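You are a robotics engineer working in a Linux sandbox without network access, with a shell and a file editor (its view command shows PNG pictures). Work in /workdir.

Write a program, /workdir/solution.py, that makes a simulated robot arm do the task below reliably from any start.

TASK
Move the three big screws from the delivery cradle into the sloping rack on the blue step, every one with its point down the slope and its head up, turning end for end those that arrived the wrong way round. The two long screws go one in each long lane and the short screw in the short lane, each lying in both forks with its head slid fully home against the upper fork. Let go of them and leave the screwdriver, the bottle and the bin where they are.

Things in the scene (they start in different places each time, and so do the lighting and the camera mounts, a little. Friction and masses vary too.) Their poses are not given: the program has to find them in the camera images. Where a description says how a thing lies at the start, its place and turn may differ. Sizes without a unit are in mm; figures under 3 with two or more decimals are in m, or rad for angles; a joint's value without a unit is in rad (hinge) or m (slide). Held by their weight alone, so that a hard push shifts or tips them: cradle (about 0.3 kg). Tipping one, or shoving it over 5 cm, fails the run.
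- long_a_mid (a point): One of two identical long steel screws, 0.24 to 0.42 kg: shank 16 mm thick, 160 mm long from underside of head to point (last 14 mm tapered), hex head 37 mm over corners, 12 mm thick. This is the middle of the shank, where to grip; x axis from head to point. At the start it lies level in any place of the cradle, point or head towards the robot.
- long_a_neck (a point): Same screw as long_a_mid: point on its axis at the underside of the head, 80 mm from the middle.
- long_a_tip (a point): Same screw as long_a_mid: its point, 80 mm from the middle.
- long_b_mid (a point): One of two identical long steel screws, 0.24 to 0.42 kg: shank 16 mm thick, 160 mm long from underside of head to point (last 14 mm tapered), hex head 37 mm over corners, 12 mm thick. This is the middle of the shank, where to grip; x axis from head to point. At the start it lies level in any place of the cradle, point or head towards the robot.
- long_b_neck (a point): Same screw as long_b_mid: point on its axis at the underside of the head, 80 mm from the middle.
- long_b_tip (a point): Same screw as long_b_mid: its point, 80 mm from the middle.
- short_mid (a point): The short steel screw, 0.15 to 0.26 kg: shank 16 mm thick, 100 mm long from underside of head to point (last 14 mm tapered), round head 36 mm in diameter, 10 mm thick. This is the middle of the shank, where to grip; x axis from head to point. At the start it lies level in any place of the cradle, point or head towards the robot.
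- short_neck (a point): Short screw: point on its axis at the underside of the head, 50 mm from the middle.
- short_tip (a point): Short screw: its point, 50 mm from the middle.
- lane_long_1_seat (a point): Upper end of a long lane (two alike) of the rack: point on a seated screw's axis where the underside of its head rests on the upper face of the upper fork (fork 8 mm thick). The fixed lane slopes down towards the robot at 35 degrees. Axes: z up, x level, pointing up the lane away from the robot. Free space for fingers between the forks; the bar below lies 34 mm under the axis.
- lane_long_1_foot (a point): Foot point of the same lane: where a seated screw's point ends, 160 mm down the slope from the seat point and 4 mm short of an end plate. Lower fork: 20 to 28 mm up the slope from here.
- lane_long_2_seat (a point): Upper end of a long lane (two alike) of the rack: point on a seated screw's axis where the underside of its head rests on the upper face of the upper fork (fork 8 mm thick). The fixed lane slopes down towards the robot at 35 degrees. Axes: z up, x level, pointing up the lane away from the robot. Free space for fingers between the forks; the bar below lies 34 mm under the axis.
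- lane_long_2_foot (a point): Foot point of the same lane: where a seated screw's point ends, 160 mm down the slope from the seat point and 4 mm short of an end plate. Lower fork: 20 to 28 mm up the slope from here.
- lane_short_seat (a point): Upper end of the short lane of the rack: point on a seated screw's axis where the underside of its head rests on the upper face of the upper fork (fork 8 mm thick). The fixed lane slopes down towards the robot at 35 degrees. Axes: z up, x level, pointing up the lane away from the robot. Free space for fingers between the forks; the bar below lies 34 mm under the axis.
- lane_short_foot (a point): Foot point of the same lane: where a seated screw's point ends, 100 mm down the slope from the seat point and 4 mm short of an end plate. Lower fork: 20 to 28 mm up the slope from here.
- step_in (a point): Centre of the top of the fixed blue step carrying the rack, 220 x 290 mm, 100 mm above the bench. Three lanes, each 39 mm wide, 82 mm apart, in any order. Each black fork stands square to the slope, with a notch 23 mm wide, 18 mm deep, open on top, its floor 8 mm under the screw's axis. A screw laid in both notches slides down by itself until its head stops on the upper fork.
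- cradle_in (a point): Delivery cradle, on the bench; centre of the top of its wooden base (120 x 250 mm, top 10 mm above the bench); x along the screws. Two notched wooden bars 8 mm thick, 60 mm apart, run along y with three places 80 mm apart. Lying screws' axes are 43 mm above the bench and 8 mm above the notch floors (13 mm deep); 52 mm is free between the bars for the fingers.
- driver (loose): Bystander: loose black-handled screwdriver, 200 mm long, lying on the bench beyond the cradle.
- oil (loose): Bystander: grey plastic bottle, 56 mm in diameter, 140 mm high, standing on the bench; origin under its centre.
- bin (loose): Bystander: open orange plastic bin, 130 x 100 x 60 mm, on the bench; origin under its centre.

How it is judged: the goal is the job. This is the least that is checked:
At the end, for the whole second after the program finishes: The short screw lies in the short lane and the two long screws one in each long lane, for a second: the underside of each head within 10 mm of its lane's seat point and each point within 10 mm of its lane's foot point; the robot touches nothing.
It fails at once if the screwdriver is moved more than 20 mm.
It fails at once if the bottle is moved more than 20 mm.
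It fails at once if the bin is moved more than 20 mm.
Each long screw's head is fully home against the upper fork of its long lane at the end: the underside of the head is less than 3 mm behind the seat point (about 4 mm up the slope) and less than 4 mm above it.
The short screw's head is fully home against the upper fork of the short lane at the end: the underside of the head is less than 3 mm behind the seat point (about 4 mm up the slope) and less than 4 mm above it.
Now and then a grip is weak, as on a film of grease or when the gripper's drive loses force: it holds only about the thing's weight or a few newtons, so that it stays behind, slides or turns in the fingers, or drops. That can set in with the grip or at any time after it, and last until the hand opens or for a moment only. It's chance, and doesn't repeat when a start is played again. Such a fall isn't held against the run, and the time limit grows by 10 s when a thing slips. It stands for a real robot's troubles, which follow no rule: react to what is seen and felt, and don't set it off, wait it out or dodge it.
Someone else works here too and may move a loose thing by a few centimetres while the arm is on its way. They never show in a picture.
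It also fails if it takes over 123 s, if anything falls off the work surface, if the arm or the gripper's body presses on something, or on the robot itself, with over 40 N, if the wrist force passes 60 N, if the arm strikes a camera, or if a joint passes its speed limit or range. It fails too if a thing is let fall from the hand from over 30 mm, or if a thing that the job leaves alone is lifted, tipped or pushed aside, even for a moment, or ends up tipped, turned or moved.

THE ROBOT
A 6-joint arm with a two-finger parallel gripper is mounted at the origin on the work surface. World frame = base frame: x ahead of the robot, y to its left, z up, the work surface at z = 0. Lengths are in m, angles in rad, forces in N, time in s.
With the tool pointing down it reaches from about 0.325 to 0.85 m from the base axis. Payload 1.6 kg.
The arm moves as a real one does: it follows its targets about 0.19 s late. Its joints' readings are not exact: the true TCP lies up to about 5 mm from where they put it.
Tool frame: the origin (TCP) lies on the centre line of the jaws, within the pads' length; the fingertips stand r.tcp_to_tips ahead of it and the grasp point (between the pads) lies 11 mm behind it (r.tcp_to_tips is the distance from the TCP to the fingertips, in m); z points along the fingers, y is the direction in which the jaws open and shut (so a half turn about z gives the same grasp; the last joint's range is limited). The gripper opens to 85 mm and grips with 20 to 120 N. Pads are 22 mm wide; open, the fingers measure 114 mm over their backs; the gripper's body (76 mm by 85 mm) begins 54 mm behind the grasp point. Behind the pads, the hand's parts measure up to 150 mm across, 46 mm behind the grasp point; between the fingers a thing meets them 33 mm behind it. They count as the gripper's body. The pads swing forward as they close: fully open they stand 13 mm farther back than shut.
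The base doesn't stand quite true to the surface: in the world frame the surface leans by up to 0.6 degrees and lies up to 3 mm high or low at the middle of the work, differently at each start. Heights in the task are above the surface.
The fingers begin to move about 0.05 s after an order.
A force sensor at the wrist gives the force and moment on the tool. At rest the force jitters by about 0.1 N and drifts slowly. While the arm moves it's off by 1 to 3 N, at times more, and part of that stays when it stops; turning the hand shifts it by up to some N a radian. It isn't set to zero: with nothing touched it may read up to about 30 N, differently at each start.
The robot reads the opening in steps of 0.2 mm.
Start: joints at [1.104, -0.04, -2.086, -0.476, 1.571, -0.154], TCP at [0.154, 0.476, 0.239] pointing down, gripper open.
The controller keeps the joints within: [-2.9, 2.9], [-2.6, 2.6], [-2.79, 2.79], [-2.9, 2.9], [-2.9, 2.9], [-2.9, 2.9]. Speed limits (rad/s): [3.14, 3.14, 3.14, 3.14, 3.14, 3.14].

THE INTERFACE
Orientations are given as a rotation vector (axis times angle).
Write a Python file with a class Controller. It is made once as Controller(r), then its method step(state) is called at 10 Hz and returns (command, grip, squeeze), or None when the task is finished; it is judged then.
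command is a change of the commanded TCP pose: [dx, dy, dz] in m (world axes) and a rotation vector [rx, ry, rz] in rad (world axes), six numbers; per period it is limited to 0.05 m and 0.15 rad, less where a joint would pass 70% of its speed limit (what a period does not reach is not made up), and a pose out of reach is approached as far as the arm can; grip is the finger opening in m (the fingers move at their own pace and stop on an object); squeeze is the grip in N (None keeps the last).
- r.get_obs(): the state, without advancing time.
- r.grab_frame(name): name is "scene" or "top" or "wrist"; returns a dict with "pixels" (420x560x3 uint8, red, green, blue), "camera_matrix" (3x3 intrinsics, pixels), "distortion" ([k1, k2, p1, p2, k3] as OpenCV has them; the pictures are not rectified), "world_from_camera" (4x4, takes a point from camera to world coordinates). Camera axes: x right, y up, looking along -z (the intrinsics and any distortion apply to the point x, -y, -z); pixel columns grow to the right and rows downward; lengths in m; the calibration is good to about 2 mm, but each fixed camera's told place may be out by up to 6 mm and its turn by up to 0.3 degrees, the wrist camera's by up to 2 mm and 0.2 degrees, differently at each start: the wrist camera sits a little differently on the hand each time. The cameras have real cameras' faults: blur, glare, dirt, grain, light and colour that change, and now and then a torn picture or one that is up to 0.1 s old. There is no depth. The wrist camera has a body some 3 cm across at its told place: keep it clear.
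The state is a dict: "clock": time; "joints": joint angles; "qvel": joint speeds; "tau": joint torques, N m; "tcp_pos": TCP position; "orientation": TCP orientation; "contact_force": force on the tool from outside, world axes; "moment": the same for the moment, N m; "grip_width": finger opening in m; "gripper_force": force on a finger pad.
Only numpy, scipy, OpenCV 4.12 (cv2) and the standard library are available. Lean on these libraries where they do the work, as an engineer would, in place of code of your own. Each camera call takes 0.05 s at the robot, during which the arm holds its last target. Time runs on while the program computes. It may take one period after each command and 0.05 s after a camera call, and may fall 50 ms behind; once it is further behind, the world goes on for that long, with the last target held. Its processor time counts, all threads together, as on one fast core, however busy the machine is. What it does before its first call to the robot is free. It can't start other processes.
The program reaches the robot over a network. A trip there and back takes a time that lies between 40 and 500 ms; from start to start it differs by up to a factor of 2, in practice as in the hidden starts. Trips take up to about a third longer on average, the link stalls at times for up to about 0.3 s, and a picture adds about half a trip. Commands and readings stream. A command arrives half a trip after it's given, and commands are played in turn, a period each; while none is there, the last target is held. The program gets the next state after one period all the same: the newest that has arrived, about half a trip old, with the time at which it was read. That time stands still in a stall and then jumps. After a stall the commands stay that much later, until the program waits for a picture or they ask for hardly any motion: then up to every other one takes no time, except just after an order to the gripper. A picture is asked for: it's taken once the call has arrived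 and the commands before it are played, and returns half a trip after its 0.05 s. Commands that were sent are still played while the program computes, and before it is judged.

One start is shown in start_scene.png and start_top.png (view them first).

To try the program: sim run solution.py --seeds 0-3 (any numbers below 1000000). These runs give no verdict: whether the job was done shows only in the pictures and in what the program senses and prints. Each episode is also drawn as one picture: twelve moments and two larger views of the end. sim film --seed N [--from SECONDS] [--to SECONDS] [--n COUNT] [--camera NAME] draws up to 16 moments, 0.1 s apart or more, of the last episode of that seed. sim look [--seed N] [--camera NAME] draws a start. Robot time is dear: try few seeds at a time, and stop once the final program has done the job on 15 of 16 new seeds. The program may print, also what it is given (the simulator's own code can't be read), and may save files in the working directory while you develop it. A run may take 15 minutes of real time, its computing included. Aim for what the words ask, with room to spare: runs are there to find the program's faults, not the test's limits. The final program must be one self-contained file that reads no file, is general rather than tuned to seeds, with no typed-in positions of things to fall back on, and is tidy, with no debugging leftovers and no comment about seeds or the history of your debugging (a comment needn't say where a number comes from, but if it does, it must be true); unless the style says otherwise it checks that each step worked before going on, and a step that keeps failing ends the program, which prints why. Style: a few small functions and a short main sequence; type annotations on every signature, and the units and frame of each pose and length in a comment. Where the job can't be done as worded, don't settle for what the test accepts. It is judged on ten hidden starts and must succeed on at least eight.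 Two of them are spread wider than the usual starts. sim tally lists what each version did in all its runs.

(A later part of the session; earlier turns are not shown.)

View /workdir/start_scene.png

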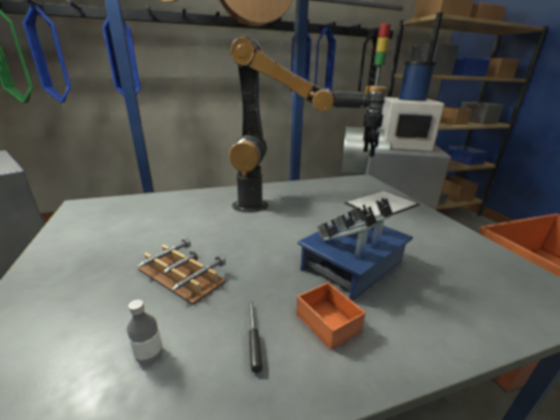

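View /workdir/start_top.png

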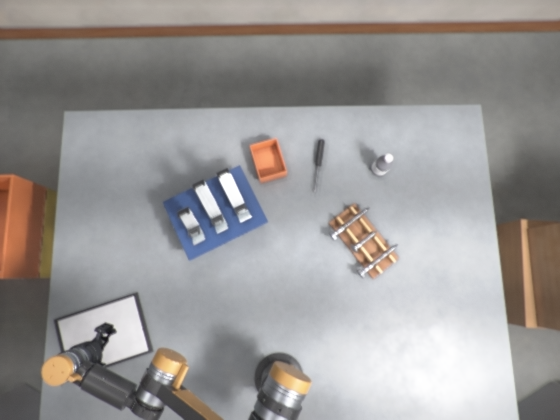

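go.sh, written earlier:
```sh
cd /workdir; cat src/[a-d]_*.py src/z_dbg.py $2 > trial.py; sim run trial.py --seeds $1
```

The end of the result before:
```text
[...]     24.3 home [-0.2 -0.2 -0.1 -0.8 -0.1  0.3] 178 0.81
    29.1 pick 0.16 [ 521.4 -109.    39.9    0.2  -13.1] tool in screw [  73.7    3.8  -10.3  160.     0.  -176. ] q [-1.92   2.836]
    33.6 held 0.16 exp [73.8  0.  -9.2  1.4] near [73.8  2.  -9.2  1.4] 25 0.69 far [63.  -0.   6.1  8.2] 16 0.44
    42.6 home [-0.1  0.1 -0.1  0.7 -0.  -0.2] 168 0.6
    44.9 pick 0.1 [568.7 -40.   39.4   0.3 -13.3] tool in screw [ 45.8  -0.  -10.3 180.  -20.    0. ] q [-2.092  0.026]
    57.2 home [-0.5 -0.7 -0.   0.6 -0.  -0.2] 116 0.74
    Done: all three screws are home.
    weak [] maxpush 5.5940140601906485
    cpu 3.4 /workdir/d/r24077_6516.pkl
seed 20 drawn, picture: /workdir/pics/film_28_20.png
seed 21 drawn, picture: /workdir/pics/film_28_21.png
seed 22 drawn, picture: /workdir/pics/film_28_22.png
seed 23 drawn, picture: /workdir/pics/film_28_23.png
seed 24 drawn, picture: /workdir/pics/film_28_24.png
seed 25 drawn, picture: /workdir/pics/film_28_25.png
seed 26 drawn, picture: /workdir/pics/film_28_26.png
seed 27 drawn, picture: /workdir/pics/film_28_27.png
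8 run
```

```bash
cd /workdir && wc -l src/*.py && cat go.sh && cat src/a_geo.py src/b_vis.py
```

```bash
cd /workdir && cat src/c_plan.py
```

```bash
cd /workdir && cat src/d_run.py src/z_dbg.py; cat inj.py; ls pics | tail -30; sim tally
```

```text
  266 src/a_geo.py
  261 src/b_vis.py
  314 src/c_plan.py
  300 src/d_run.py
   50 src/z_dbg.py
 1191 total
cd /workdir; cat src/[a-d]_*.py src/z_dbg.py $2 > trial.py; sim run trial.py --seeds $1
"""Move three screws from the delivery cradle into the sloping rack, head up and fully home.

Lengths are in m, angles in rad, forces in N and times in s, unless a comment says mm or px.
A pose is a 4x4 matrix, in the world frame unless its comment names another. The frames:
  rack, cradle: origin on the bench under the centre, z up, x along the lanes or the screws;
  screw:        origin on the axis at the underside of the head, x from head to point;
  tool:         origin at the TCP, z along the fingers, y along the jaws, the camera on the +x side.
A box is the 4x4 matrix that maps the cube [-1, 1]^3 on to it.
"""
from copy import copy
from dataclasses import dataclass, field
from functools import cache
from itertools import product
from typing import Any, Callable, Generator, Iterator, NamedTuple, Optional, Sequence

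import cv2
import numpy as np
from scipy.ndimage import uniform_filter1d
from scipy.optimize import least_squares
from scipy.spatial.transform import Rotation

Array = np.ndarray
Order = tuple[Array, float, float]  # TCP pose change (m, rad, world axes), opening (m), squeeze (N)
Steps = Generator[Order, None, Any]

LONG, SHORT = 0.160, 0.100  # shank lengths (m); they also name the two kinds of screw
BALANCE = {LONG: 0.054, SHORT: 0.032}  # centre of mass along the screw's x (m)
SLOPE = np.radians(35)
LANE_FOOT = (-0.0635, 0.146)  # x and z of the lanes' foot points in the rack frame (m)
CRADLE_AXIS = 0.043  # height of a screw's axis in the cradle frame (m)
FLAT_AXIS = 0.012  # mean height of a screw's axis over a flat surface that it lies on (m)

# The arm's links (m): shoulder height, upper arm, forearm, wrist link, sideways offset, wrist to TCP.
SHOULDER, UPPER, FORE, WRIST, OFFSET, TOOL = 0.2438, 0.3672, 0.3435, 0.2033, 0.0766, 0.2141
JOINT_LOW = np.array([-2.8, -2.5, -2.76, -2.8, 0.5, -2.88])  # rad; inside the limits, off singularities
JOINT_HIGH = np.array([2.8, 2.5, -0.35, 2.8, 2.64, 2.88])

UP = np.array([0.0, 0.0, 1.0])
OPEN, NARROW, SHUT = 0.085, 0.034, 0.0  # finger openings (m)
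SQUEEZE = 22.0  # N; light enough that a knock moves the screw in the fingers and does not overload the wrist


class Failure(Exception):
    """A step went wrong; the message says how."""


# ---------------------------------------------------------------- geometry

def pose(x: Any = 0, y: Any = 0, z: Any = 0, roll: Any = 0, pitch: Any = 0, yaw: Any = 0) -> Array:
    """Pose from a shift (m) and turns about x, y and z (rad); arrays give a stack of poses."""
    values = np.stack(np.broadcast_arrays(x, y, z, roll, pitch, yaw), axis=-1).astype(float)
    flat = values.reshape(-1, 6)
    out = np.tile(np.eye(4), (len(flat), 1, 1))
    out[:, :3, :3] = Rotation.from_euler("xyz", flat[:, 3:]).as_matrix()
    out[:, :3, 3] = flat[:, :3]
    return out.reshape(values.shape[:-1] + (4, 4))


def grid(**axes: Sequence[float]) -> Array:
    """Stack of poses for every combination of the given arguments of pose()."""
    return pose(**{name: mesh.ravel() for name, mesh in zip(axes, np.meshgrid(*axes.values()))})


def span(half: float, step: float) -> Array:
    """Values from -half to half in the given steps."""
    return np.arange(-round(half / step), round(half / step) + 1) * step


def apply(frame: Array, points: Array) -> Array:
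    """Points (m) taken from a frame, or from each of a stack of frames, to its parent."""
    return points @ np.swapaxes(frame[..., :3, :3], -1, -2) + frame[..., None, :3, 3]


def difference(start: Array, end: Array) -> Array:
    """Shift (m) and rotation vector (rad) from one pose to another, in the parent's axes."""
    turn = Rotation.from_matrix(end[..., :3, :3] @ np.swapaxes(start[..., :3, :3], -1, -2))
    return np.concatenate([end[..., :3, 3] - start[..., :3, 3], turn.as_rotvec()], axis=-1)


def is_near(start: Array, end: Array, shift: float, turn: float) -> bool:
    """Whether two poses differ by less than a shift (m) and a turn (rad) on every axis."""
    return bool((np.abs(difference(start, end)) < np.repeat((shift, turn), 3)).all())


def facing(screw: Array, towards: Array) -> Array:
    """The screw's pose, or poses, rolled about its axis to bring z nearest to a world direction."""
    y, z = ((screw[..., :3, k] * towards).sum(-1) for k in (1, 2))
    return screw @ pose(roll=np.arctan2(-y, z))


def boxes(*limits: Sequence[float]) -> Array:
    """Stack of boxes (m) from rows of (x0, x1, y0, y1, z0, z1) in mm."""
    ends = np.reshape(limits, (-1, 3, 2)) / 1000
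    out = pose(*ends.mean(axis=2).T)
    out[:, :3, :3] *= np.abs(np.diff(ends, axis=2)) / 2
    return out


def clearance(these: Array, those: Array) -> float:
    """Least gap (m) between two stacks of boxes by separating axes; negative if any overlap."""
    apart = these[:, None, :3, 3] - those[None, :, :3, 3]
    reach = [np.abs(b[:, :3, :3]).sum(axis=2) for b in (these, those)]
    i, j = np.nonzero((np.abs(apart) - reach[0][:, None] - reach[1][None]).max(axis=2) < 0.03)
    a, b = these[i, :3, :3].swapaxes(1, 2), those[j, :3, :3].swapaxes(1, 2)
    axes = np.concatenate([a, b, np.cross(a[:, :, None], b[:, None]).reshape(-1, 9, 3)], axis=1)
    axes /= np.linalg.norm(axes, axis=2, keepdims=True) + 1e-15
    sizes = np.abs(axes @ np.concatenate([a, b], axis=1).swapaxes(1, 2)).sum(axis=2)
    return float((np.abs(axes @ apart[i, j, :, None])[..., 0] - sizes).max(axis=1).min(initial=0.03))


def hidden(points: Array, eye: Array, solids: Array) -> Array:
    """Which points have one of the boxes between them and the eye (all in one frame, m)."""
    to_cube = np.linalg.inv(solids)
    origin = apply(to_cube, eye[None])
    rays = apply(to_cube, points) - origin + 1e-9
    size = 1 - 0.0003 / np.linalg.norm(solids[:, None, :3, :3], axis=2)  # a box's own edges stay visible
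    a, b = (-size - origin) / rays, (size - origin) / rays
    enter, leave = np.minimum(a, b).max(axis=2), np.maximum(a, b).min(axis=2)
    return ((enter < leave) & (enter < 1) & (leave > 0)).any(axis=0)


def tool_pose(joints: Array) -> Array:
    """TCP poses (world) for rows of joint angles (rad)."""
    q1, q2, q3, q4, q5, q6 = joints.T
    angles, links = np.array([q2, q2 - q3, q2 - q3 + q4]), np.array([UPPER, FORE, WRIST])
    wrist = pose(links @ np.sin(angles), OFFSET, SHOULDER + links @ np.cos(angles),
                 roll=q5 + np.pi / 2, pitch=angles[2] - np.pi / 2)
    return pose(yaw=q1) @ wrist @ pose(z=TOOL, yaw=q6)


def joint_angles(tools: Array) -> Array:
    """Joint angles (rad), elbow up, for a TCP pose (world) or a stack of them."""
    x, y, z = (tools[..., :3, 3] - TOOL * tools[..., :3, 2]).T
    out = np.sqrt(np.maximum(x * x + y * y - OFFSET ** 2, 0))
    q1 = np.arctan2(y, x) - np.arctan2(OFFSET, out)
    hand = pose(yaw=-q1) @ tools @ pose(roll=np.pi)
    tilt, lean, spin = Rotation.from_matrix(hand[..., :3, :3]).as_euler("YXZ").T
    u, v = out - WRIST * np.cos(tilt), z - SHOULDER + WRIST * np.sin(tilt)
    bend = np.arccos(np.clip((u * u + v * v - UPPER ** 2 - FORE ** 2) / (2 * UPPER * FORE), -1, 1))
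    q2 = np.arctan2(u, v) - np.arctan2(FORE * np.sin(bend), UPPER + FORE * np.cos(bend))
    return np.stack([q1, q2, -bend, tilt + np.pi / 2 - q2 - bend, lean + np.pi / 2, -spin], axis=-1)


def reachable(tools: Array) -> Array:
    """Whether the arm can take a TCP pose (world), or each of a stack."""
    joints = joint_angles(tools)
    return ((joints > JOINT_LOW) & (joints < JOINT_HIGH)).all(axis=-1)


# ---------------------------------------------------------------- shapes

class Outline(NamedTuple):
    """Edges that a thing shows in a picture, in the thing's frame."""
    points: Array  # m
    tangents: Array  # unit vectors


def finger_boxes(opening: float) -> Array:
    """The two fingers and their links in the tool frame, at a finger opening (m)."""
    gap, tip = opening * 500, 8 - 13 * (opening / OPEN) ** 2.5  # mm
    parts = ((11, 10, 10, 0), (11, 14.5, 38, 10), (15, 32.5, 58, 38), (20, 41, 78, 52))  # half width, thickness, back
    return boxes(*[(-x, x, side * gap, side * (gap + y), tip - z0, tip - z1)
                   for x, y, z0, z1 in parts for side in (-1, 1)])


def hand_boxes(opening: float) -> Array:
    """Fingers, palm, knuckles, body and wrist camera in the tool frame, at a finger opening (m)."""
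    return np.concatenate([finger_boxes(opening), boxes(
        (-20, 20, -25, 25, -70, -44), (-20, 20, -70, 70, -110, -70), (-38, 38, -43, 43, -260, -65),
        (44, 84, -20, 20, -155, -115))])


def screw_boxes(length: float) -> Array:
    """Shank and head in the screw frame."""
    return boxes((0, length * 1000, -8, 8, -8, 8), (-12, 0, -17, 17, -17, 17))


def seat_pose(lane: int, length: float) -> Array:
    """Pose in the rack frame of a screw seated in lane 0, 1 or 2, with z square to the slope."""
    return pose(LANE_FOOT[0], (lane - 1) * 0.082, LANE_FOOT[1], pitch=SLOPE, yaw=np.pi) @ pose(x=-length)


def rack_boxes(lanes: Sequence[float]) -> Array:
    """The step's top, then each lane's bar, end plate and forks, in the rack frame."""
    parts = [boxes((-110, 110, -145, 145, 92, 100))]
    for lane, length in enumerate(lanes):
        foot = length * 1000  # mm
        forks = [(x, x + 8, *rest) for x in (0, foot - 28)
                 for rest in ((-19.5, 19.5, -34, -8), (-19.5, -11.5, -8, 10), (11.5, 19.5, -8, 10))]
        parts.append(seat_pose(lane, length) @ boxes(
            (0, foot + 8, -19.5, 19.5, -38, -34), (foot + 4, foot + 8, -19.5, 19.5, -34, 10), *forks))
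    return np.concatenate(parts)


def cradle_boxes() -> Array:
    """The base, the bars up to the notch floors and the teeth between the notches, in the cradle frame."""
    spans = ((-121, 121, 10, 35), (-121, -91, 35, 48), (-69, -11, 35, 48), (11, 69, 35, 48), (91, 121, 35, 48))
    return boxes((-60, 60, -125, 125, 0, 10), *[(x - 4, x + 4, *rest) for x in (-30, 30) for rest in spans])


def lines(*segments: Sequence[Sequence[float]], spacing: float) -> Outline:
    """Outline of straight segments, each a pair of points (m), sampled at a spacing (m)."""
    points, tangents = [], []
    for start, end in np.array(segments):
        length = np.linalg.norm(end - start)
        count = max(1, round(length / spacing))
        points.append(start + (np.arange(count)[:, None] + 0.5) / count * (end - start))
        tangents.append(np.tile((end - start) / length, (count, 1)))
    return Outline(np.concatenate(points), np.concatenate(tangents))


def box_outline(solids: Array, eye: Array, others: Array) -> Outline:
    """The boxes' edges seen from the eye past the other boxes (one frame, m), without flush joints."""
    pairs = [(i, i | bit) for i in range(8) for bit in (1, 2, 4) if not i & bit]
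    points, tangents = lines(*apply(solids, CORNERS)[:, pairs].reshape(-1, 2, 3), spacing=0.008)
    seen = ~hidden(points, eye, np.concatenate([solids, others]))
    seen &= (np.abs(apply(np.linalg.inv(solids), points)).max(axis=2) < 1.001).sum(axis=0) == 1
    return Outline(points[seen], tangents[seen])


def hex_head(sight: float, spin: float) -> list[Array]:
    """Visible edges (mm, screw frame) of the hex head, turned by spin (rad); sight as for screw_outline()."""
    angles = spin + np.pi / 3 * np.arange(7)
    under = np.c_[np.zeros(7), 18.5 * np.cos(angles), 18.5 * np.sin(angles)]
    top = under - (12, 0, 0)
    front = np.sin(angles[:6] + np.pi / 6) > 0.1
    edges = [np.stack([under[k], top[k]]) for k in range(6) if front[k] or front[k - 1]]
    edges += [top[k:k + 2] for k in range(6) if front[k] or sight > 0.1]
    return edges + [under[k:k + 2] for k in range(6) if front[k] or sight < -0.1 and abs(under[k:k + 2, 1].mean()) > 8]


def round_head(sight: float) -> list[Array]:
    """Visible edges (mm, screw frame) of the domed head; sight as for screw_outline()."""
    arc, limb = np.linspace(0, np.pi, 13), np.arctan(2 * np.tan(max(sight, 0)))
    rim = np.c_[0 * arc, 18 * np.cos(arc), 18 * np.sin(arc)]
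    dome = np.c_[-1 - 9 * np.cos(limb) * np.sin(arc), 18 * np.cos(arc), -18 * np.sin(limb) * np.sin(arc)]
    curves = [rim, dome] + [rim[:5] * (1, 1, -1), rim[8:] * (1, 1, -1)] * (sight < -0.1)
    return [curve[k:k + 2] for curve in curves for k in range(len(curve) - 1)]


@cache
def screw_outline(length: float, part: str, sight: float, spin: float) -> Outline:
    """The "whole" screw or its "head" or "point" end (screw frame), seen from +z leaning sight (rad) to the head."""
    end = length * 1000  # mm, as are the sides' (x, radius)
    sides = [((2 + 17 * np.tan(np.clip(sight, 0, 0.8)), 7.4), (end / 4, 7.4)), ((end / 4, 6.8), (end - 16, 6.8)),
             *[((end - 14, 7), (end + 1, 0))] * 2]
    edges = [np.array([(x, side * r, 0) for x, r in pair]) for pair in sides for side in (-1, 1)]
    edges += hex_head(sight, spin) if length == LONG else round_head(sight)
    points, tangents = lines(*np.array(edges) / 1000, spacing=0.003)
    keep = {"whole": points[:, 0] < 1, "head": points[:, 0] < 0.025, "point": points[:, 0] > length - 0.04}[part]
    return Outline(points[keep], tangents[keep])


def bottle_outline() -> Outline:
    """Rims of the bottle's cap and shoulder, about an origin under its centre."""
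    arc = np.linspace(0, 2 * np.pi, 17)
    rims = [np.c_[r * np.cos(arc), r * np.sin(arc), np.full(17, z)] for r, z in ((0.015, 0.135), (0.028, 0.08))]
    return lines(*[pair for rim in rims for pair in zip(rim, rim[1:])], spacing=0.01)


PAD_EDGES = lines(*[[(x0, y, z0), (x1, y, z1)] for y in (-OPEN / 2, OPEN / 2) for x0, z0, x1, z1 in (
    (-0.008, -0.006, 0.005, -0.006), (-0.0123, -0.009, -0.0123, -0.022))], spacing=0.001)  # open hand, tool frame
NO_BOXES = np.zeros((0, 4, 4))
CORNERS = np.array(list(product((-1.0, 1.0), repeat=3)))  # of the cube that a box maps


# ---------------------------------------------------------------- vision


def gradients(image: Array, blur: float) -> tuple[Array, Array, Array]:
    """A colour image's squared slope per `blur` px: times cos and sin of twice its angle, and plain."""
    gx, gy = (cv2.Sobel(image, -1, *order, scale=blur / 8) for order in ((1, 0), (0, 1)))
    xx, xy, yy = (cv2.transform(a * b, np.ones((1, 3))) for a, b in ((gx, gx), (gx, gy), (gy, gy)))
    return xx - yy, 2 * xy, xx + yy


class View:
    """A rectified picture, its edges and its camera."""

    def __init__(self, frame: dict[str, Array], hand: Array = NO_BOXES) -> None:
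        """hand: the boxes (world) that block the camera's sight."""
        camera, matrix = frame["world_from_camera"], frame["camera_matrix"]
        self.eye = camera[:3, 3]  # world, m
        self.projection = matrix @ np.diag([1, -1, -1]) @ np.linalg.inv(camera)[:3]  # world m to px
        self.colour = cv2.undistort(frame["pixels"], matrix, frame["distortion"]).astype(np.float32)
        self.shades = cv2.transform(np.sqrt(self.colour * np.float32(128 / self.colour[:250].mean())), 3 * np.eye(3) - 2 / 3)
< truncated lines 294-298 >
...loat32(cv2.resize(blocked, None, fx=4, fy=4)[:height, :width] < 0.1)
        self.free[350:] = 0
        self.find_edges(1.0)

    def find_edges(self, blur: float) -> None:
        """Per pixel: the edge's strength against its surroundings times cos and sin of twice its angle."""
        self.image = cv2.GaussianBlur(self.shades, (0, 0), blur)
        cos2, sin2, power = gradients(self.image, blur)
        gain = self.free / (0.5 * power + 0.5 * cv2.GaussianBlur(power, (0, 0), 2 + 2 * blur) + 0.008)
        self.edges = cv2.merge([cv2.GaussianBlur(part * gain, (0, 0), 1) for part in (cos2, sin2)] + [self.free])

    def smoothed(self, point: Array) -> "View":
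        """A copy for finding a screw at a point (world, m): the thread goes from its `edges` to its `ribs`."""
        view, blur = copy(self), 0.5 / np.linalg.norm(point - self.eye)  # px
        view.find_edges(blur)
        fine = cv2.GaussianBlur(self.shades, (0, 0), blur / 3) - view.image
        ribs = cv2.GaussianBlur(cv2.merge(gradients(fine.mean(axis=2, keepdims=True).repeat(3, 2), blur)), (0, 0), blur)
        view.ribs = ribs / (0.05 + 3 * np.median(ribs[::7, ::7, 2]))  # against the picture's grain
        red, green, blue = cv2.split(view.image)
        view.tint = np.clip(10 * np.abs(red - blue) / (red + green + blue + 3) - 1, 0, 1) * self.free  # 0 is grey
        return view

    def pixels(self, frames: Array, points: Array) -> Array:
        """Where points (m) given in a frame, or in each of a stack, lie in the picture (px)."""
        rays = apply(np.float32(self.projection @ frames), np.float32(points))
        return rays[..., :2] / np.maximum(rays[..., 2:], 0.01)

    def normals(self, frames: Array, outline: Outline) -> tuple[Array, Array]:
        """Where an outline at a pose, or each of a stack, lies in the picture (px), and its unit normals."""
        spots = self.pixels(frames, outline.points)
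        along = self.pixels(frames, outline.points + 0.002 * outline.tangents) - spots
        return spots, along[..., ::-1] * np.float32([-1, 1]) / (np.hypot(along[..., :1], along[..., 1:]) + 1e-6)

    def shows(self, frame: Array, points: Array) -> bool:
        """Whether the picture has all of some points (m) of a frame (world), clear of the hand."""
        return bool(cv2.remap(self.free, self.pixels(frame, points)[None], None, cv2.INTER_NEAREST).all())

    def plan(self, image: Array, plane: Array, size: int, cell: float) -> Array:
        """An image of this view laid on the xy plane of a pose: size cells of `cell` m, about its origin."""
        cells = plane @ np.array([[cell, 0, -cell * size / 2], [0, cell, -cell * size / 2], [0, 0, 0], [0, 0, 1]])
        return cv2.warpPerspective(image, self.projection @ cells, (size, size),
                                   flags=cv2.INTER_LINEAR | cv2.WARP_INVERSE_MAP)

    def erase(self, image: Array, box: Array) -> None:
        """Clear the part of an image of this view that a box (world) covers."""
        cv2.fillConvexPoly(image, cv2.convexHull(np.int32(self.pixels(box, CORNERS))), 0)


class Match(NamedTuple):
    pose: Array  # world
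    score: float  # outline points borne out by the picture, less a toll for each point in sight
    quality: float  # mean edge strength of the points in sight, about 0 to 1
    outline: Outline


def sample(view: View, image: Array, outline: Outline, poses: Array) -> tuple[Array, Array]:
    """Read `edges` or `ribs` along an outline at each pose (world): how well it lines up, and the third channel."""
    spots, normals = view.normals(poses, outline)
    cos2, sin2, third = cv2.split(cv2.remap(image, spots, None, cv2.INTER_LINEAR))
    nx, ny = normals[..., 0], normals[..., 1]
    return cos2 * (nx * nx - ny * ny) + sin2 * 2 * nx * ny, third


def best_match(view: View, outline: Outline, poses: Array, bonus: Any = 0) -> Match:
    """The pose of a stack (world) at which the outline lies best on the picture's edges, given a bonus for each."""
    support, count = (part.sum(axis=1) for part in sample(view, view.edges, outline, poses))
    scores = support - 0.25 * count + bonus
    best = np.argmax(scores)
    return Match(poses[best], float(scores[best]), float(support[best] / max(count[best], 20)), outline)


def nearest_edges(view: View, frame: Array, outline: Outline, reach: float) -> tuple[Array, Array]:
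    """For each outline point, the likeliest edge (px) within reach (px), and its normal scaled by trust."""
    spots, normals = view.normals(frame, outline)
    offsets = np.float32(span(reach + 1, 0.5))
    across = cv2.remap(view.image, spots[:, None] + offsets[:, None] * normals[:, None], None,
                       cv2.INTER_LINEAR, borderMode=cv2.BORDER_REPLICATE)
    slope = np.linalg.norm(across[:, 2:] - across[:, :-2], axis=2)
    before, here, after = slope[:, :-2], slope[:, 1:-1], slope[:, 2:]
    peaks = here * (here > before) * (here >= after) * np.exp(-(offsets[2:-2] / reach) ** 2)
    best = np.arange(len(spots)), peaks.argmax(axis=1)
    fraction = np.clip((before - after)[best] / ((before - 2 * here + after)[best] - 1e-6), -1, 1)
    free = cv2.remap(view.edges, spots[None], None, cv2.INTER_NEAREST)[0, :, 2]
    trust = np.minimum(peaks[best] / 0.3, 1) * free
    return spots + (offsets[2:-2][best[1]] + fraction / 4)[:, None] * normals, normals * trust[:, None]


def refine(start: Array, sights: list[tuple[View, Outline]], spread: Sequence[float]) -> Array:
    """Fit a pose (world) to edges; spread is its prior doubt in the arguments of pose(), in its own frame."""
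    def misfit(change: Array, found: list[tuple[Array, Array]]) -> Array:
        frame = start @ pose(*(change * spread))
        return np.concatenate([((view.pixels(frame, outline.points) - spots) * normals).sum(axis=1)
                               for (view, outline), (spots, normals) in zip(sights, found)] + [change / 2] * 16)

    def slopes(change: Array, found: list[tuple[Array, Array]]) -> Array:
        here = misfit(change, found)
        return np.stack([(misfit(change + 0.05 * unit, found) - here) / 0.05 for unit in np.eye(6)], axis=1)

    change = np.zeros(6)
    for reach in (6, 4, 3):  # px
        found = [nearest_edges(view, start @ pose(*(change * spread)), outline, reach) for view, outline in sights]
        change = least_squares(misfit, change, slopes, loss="soft_l1", f_scale=reach / 6, max_nfev=6,
                               args=(found,)).x
    return start @ pose(*(change * spread))


def find_rectangle(view: View, tint: Array, height: float, size: tuple[float, float]) -> Array:
    """Pose (world) on the bench under the rectangle (m), `height` m up, that a 0..1 tint image fills best."""
    cell, cells, middle = 0.005, 240, pose(x=0.55)
    inner = tuple(round(side / cell) | 1 for side in size)
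    outer = tuple(side + 8 for side in inner)
    found = []
    for yaw in span(1.5, 0.05):
        plan = view.plan(tint, middle @ pose(z=height, yaw=yaw), cells, cell)
        fill = 2 * cv2.boxFilter(plan, -1, inner, normalize=False) - cv2.boxFilter(plan, -1, outer, normalize=False)
        fill *= cv2.circle(np.zeros_like(fill), (cells // 2, cells // 2), round(0.48 / cell), 1, -1)
        _, most, _, spot = cv2.minMaxLoc(fill)
        found.append((most, yaw, *((np.array(spot) - cells / 2) * cell)))
    most, yaw, x, y = max(found)
    if most < 0.25 * inner[0] * inner[1]:
        raise Failure(f"no {size[0]} x {size[1]} m patch of the right colour in the top picture")
    return middle @ pose(yaw=yaw) @ pose(x, y)


def find_layout(view: View) -> tuple[Array, Array, Array]:
    """Rough poses of rack and cradle, and boxes round the bin and the bottle (world), from the top picture."""
    bench = np.median(view.plan(view.colour, pose(x=0.55), 30, 0.025).reshape(-1, 3), axis=0)
    red, green, blue = cv2.split(cv2.GaussianBlur(view.colour, (0, 0), 1) / np.float32(bench))
    warmth = (red - blue) / (red + blue + 0.1)
    cold, warm = (cv2.morphologyEx(np.clip((sign * warmth - 0.06) / 0.06, 0, 1), cv2.MORPH_CLOSE, np.ones((7, 7)))
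                  for sign in (-1, 1))
    rack = find_rectangle(view, cold, 0.1, (0.22, 0.29))
    cradle = find_rectangle(view, warm, 0.02, (0.12, 0.25))
    view.erase(warm, cradle @ boxes((-110, 110, -135, 135, 0, 50))[0])
    bin_box = find_rectangle(view, warm, 0.05, (0.13, 0.1)) @ boxes((-80, 80, -70, 70, 0, 65))[0]
    for box in (rack @ boxes((-120, 120, -155, 155, 0, 250))[0], cradle @ boxes((-110, 110, -135, 135, 0, 50))[0], bin_box):
        view.erase(view.edges, box)
    bottle = best_match(view, bottle_outline(), grid(x=0.62 + span(0.22, 0.005), y=span(0.55, 0.005)))
    bottle_box = bottle.pose @ boxes((-50, 50, -50, 50, 0, 145))[0]
    return rack, cradle, np.stack([bin_box, bottle_box] if bottle.quality > 0.4 else [bin_box])


def fit_fixture(view: View, solids: Array, guess: Array, doubt: float, others: Array = NO_BOXES) -> Match:
    """Find a level thing made of boxes up to `doubt` m from a guess (world), partly behind other boxes (world)."""
    def outline_at(frame: Array) -> Outline:
        to_frame = np.linalg.inv(frame)
        return box_outline(solids, apply(to_frame, view.eye[None])[0], to_frame @ others)

    outline = outline_at(guess)
    lengthwise = np.abs(outline.tangents[:, 1]) < 0.5
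    some = np.concatenate([group[::len(group) // 50 + 1] for group in map(np.flatnonzero, (lengthwise, ~lengthwise))])
    shifts, turns, near = span(doubt, 0.003), span(min(4 * doubt, 0.12), 0.03), span(0.003, 0.0015)
    guess = best_match(view.smoothed(guess[:3, 3]), Outline(outline.points[some], outline.tangents[some]),
                       guess @ grid(x=shifts, y=shifts, yaw=turns)).pose
    guess = best_match(view, outline, guess @ grid(x=near, y=near, z=span(0.008, 0.004), yaw=span(0.02, 0.01))).pose
    outline = outline_at(guess) if doubt > 0.01 else outline
    return best_match(view, outline, refine(guess, [(view, outline)], (0.01, 0.01, 0.01, 0.003, 0.003, 0.05))[None])


def steel_score(view: View, length: float, poses: Array) -> Array:
    """For screw poses (world) facing the camera: reward ribs where the thread is, fine them elsewhere, and colour."""
    along = np.arange(0.005, length - 0.003, 0.003)
    spine = Outline(np.c_[along, 0 * along, 0 * along + 0.005], np.tile((0.0, 1.0, 0.0), (len(along), 1)))
    power = np.maximum(sum(sample(view, view.ribs, spine, poses)) / 2, 0)
    inside = view.pixels(poses, np.r_[spine.points, list(product((-0.003, -0.006), span(0.01, 0.005), (0.004,)))])
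    free, tint = (cv2.remap(image, inside, None, cv2.INTER_NEAREST) for image in (view.free, view.tint))
    threaded = np.where((along > length / 4) & (along < length - 0.014), 1, -1)
    return 5 * (free[:, :len(along)] * (power / (power + 1) - 0.5)) @ threaded - 3 * tint.sum(axis=1)


def match_screw(view: View, length: float, poses: Array, part: str = "whole", spins: int = 6) -> Match:
    """The best of a stack of screw poses (world), trying a hex head at several spins."""
    poses = poses.reshape(-1, 4, 4)
    towards = view.eye - poses[:, :3, 3]
    sights = np.round(np.arcsin(-(poses[:, :3, 0] * towards).sum(axis=1) / np.linalg.norm(towards, axis=1)) * 5) / 5
    poses, spins = facing(poses, towards), spins if length == LONG else 1
    bonus = steel_score(view, length, poses) if part == "whole" else np.zeros(len(poses))
    return max((best_match(view, screw_outline(length, part, float(sight), np.pi / 3 * k / spins),
                           poses[sights == sight], bonus[sights == sight])
                for sight in np.unique(sights) for k in range(spins)), key=lambda match: match.score)


def fit_screw(views: list[View], length: float, guess: Array, spread: Sequence[float]) -> Match:
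    """Refine a screw's pose (world) in some views, with spread as for refine(); rated in the last view."""
    middle, sights = facing(guess, UP) @ pose(x=length / 2), []
    for view in views:
        match = match_screw(view, length, guess)
        to_middle = np.linalg.solve(middle, match.pose)
        sights.append((view, Outline(apply(to_middle, match.outline.points),
                                     match.outline.tangents @ to_middle[:3, :3].T)))
    fitted = refine(middle, sights, spread) @ pose(x=-length / 2)
    return match_screw(views[-1], length, fitted)._replace(pose=fitted)


def thread_spots(view: View, height: float) -> list[Array]:
    """Poses (world) at a height (m), x along the shank, where the picture has a thread's ribs; strongest first."""
    cell, cells = 0.001, 480
    ray = np.linalg.solve(view.projection[:, :3], (280, 160, 1))
    middle = pose(*(view.eye + ray * (height - view.eye[2]) / ray[2]))
    grey = np.sqrt(view.colour.mean(axis=2))
    ribs = (cv2.GaussianBlur(grey, (0, 0), 0.7) - cv2.GaussianBlur(grey, (0, 0), 2.5)) * view.free * (1 - view.tint)
    found = []
    for yaw in np.arange(0, np.pi, np.pi / 16):
        plan = view.plan(ribs, middle @ pose(yaw=yaw), cells, cell)
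        power = cv2.blur(np.sqrt(np.abs(cv2.Sobel(plan, -1, 1, 0))), (45, 7))
        power -= np.maximum(np.roll(power, 18, axis=0), np.roll(power, -18, axis=0))
        for _ in range(4):
            _, most, _, spot = cv2.minMaxLoc(power)
            cv2.ellipse(power, spot, (90, 15), 0, 0, 360, 0, -1)
            found.append((most, middle @ pose(yaw=yaw) @ pose(*((np.array(spot) - cells / 2) * cell))))
    spots: list[Array] = []
    for most, spot in sorted(found, key=lambda item: -item[0]):
        if most > 0.1 and all((np.abs(np.linalg.solve(s, spot[:, 3])[:2]) > (0.08, 0.02)).any() for s in spots):
            spots.append(spot)
    return spots[:5]


def identify(view: View, line: Array, lie: str) -> list[tuple[float, Match]]:
    """Each kind's best match to a shank seen along a pose's x axis (world).

    It lies "level" at that height, "flat" on a surface FLAT_AXIS below, or "anyhow" near that height.
    """
    shank = lines(*[[(-0.025, y, 0), (0.025, y, 0)] for y in (-0.0068, 0.0068)], spacing=0.002)
    sight = view.eye - line[:3, 3]
    trials = facing(line @ grid(y=span(0.005, 0.001), yaw=span(0.12, 0.015)), sight)
    line = facing(best_match(view, shank, trials).pose, UP)
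    rises, tilts = (span(0.015, 0.015), span(0.6, 0.15)) if lie == "anyhow" else ([0], [0])
    axes = pose(*np.outer(sight / sight[2], rises))[:, None] @ line @ grid(pitch=tilts, yaw=(0, np.pi))
    nudges, found = grid(x=span(0.002, 0.001), y=span(0.003, 0.001), yaw=span(0.045, 0.015)), []
    for length in (LONG, SHORT):
        rest = pose(z=0.0175 - FLAT_AXIS, pitch=0.0095 / (length - 0.014)) if lie == "flat" else pose()
        trials = axes.reshape(-1, 1, 4, 4) @ grid(x=-np.arange(0.03, length - 0.02, 0.002)) @ rest
        rough = facing(match_screw(view, length, trials, spins=2).pose, UP)
        found.append((length, match_screw(view, length, rough @ nudges)))
    return found
```

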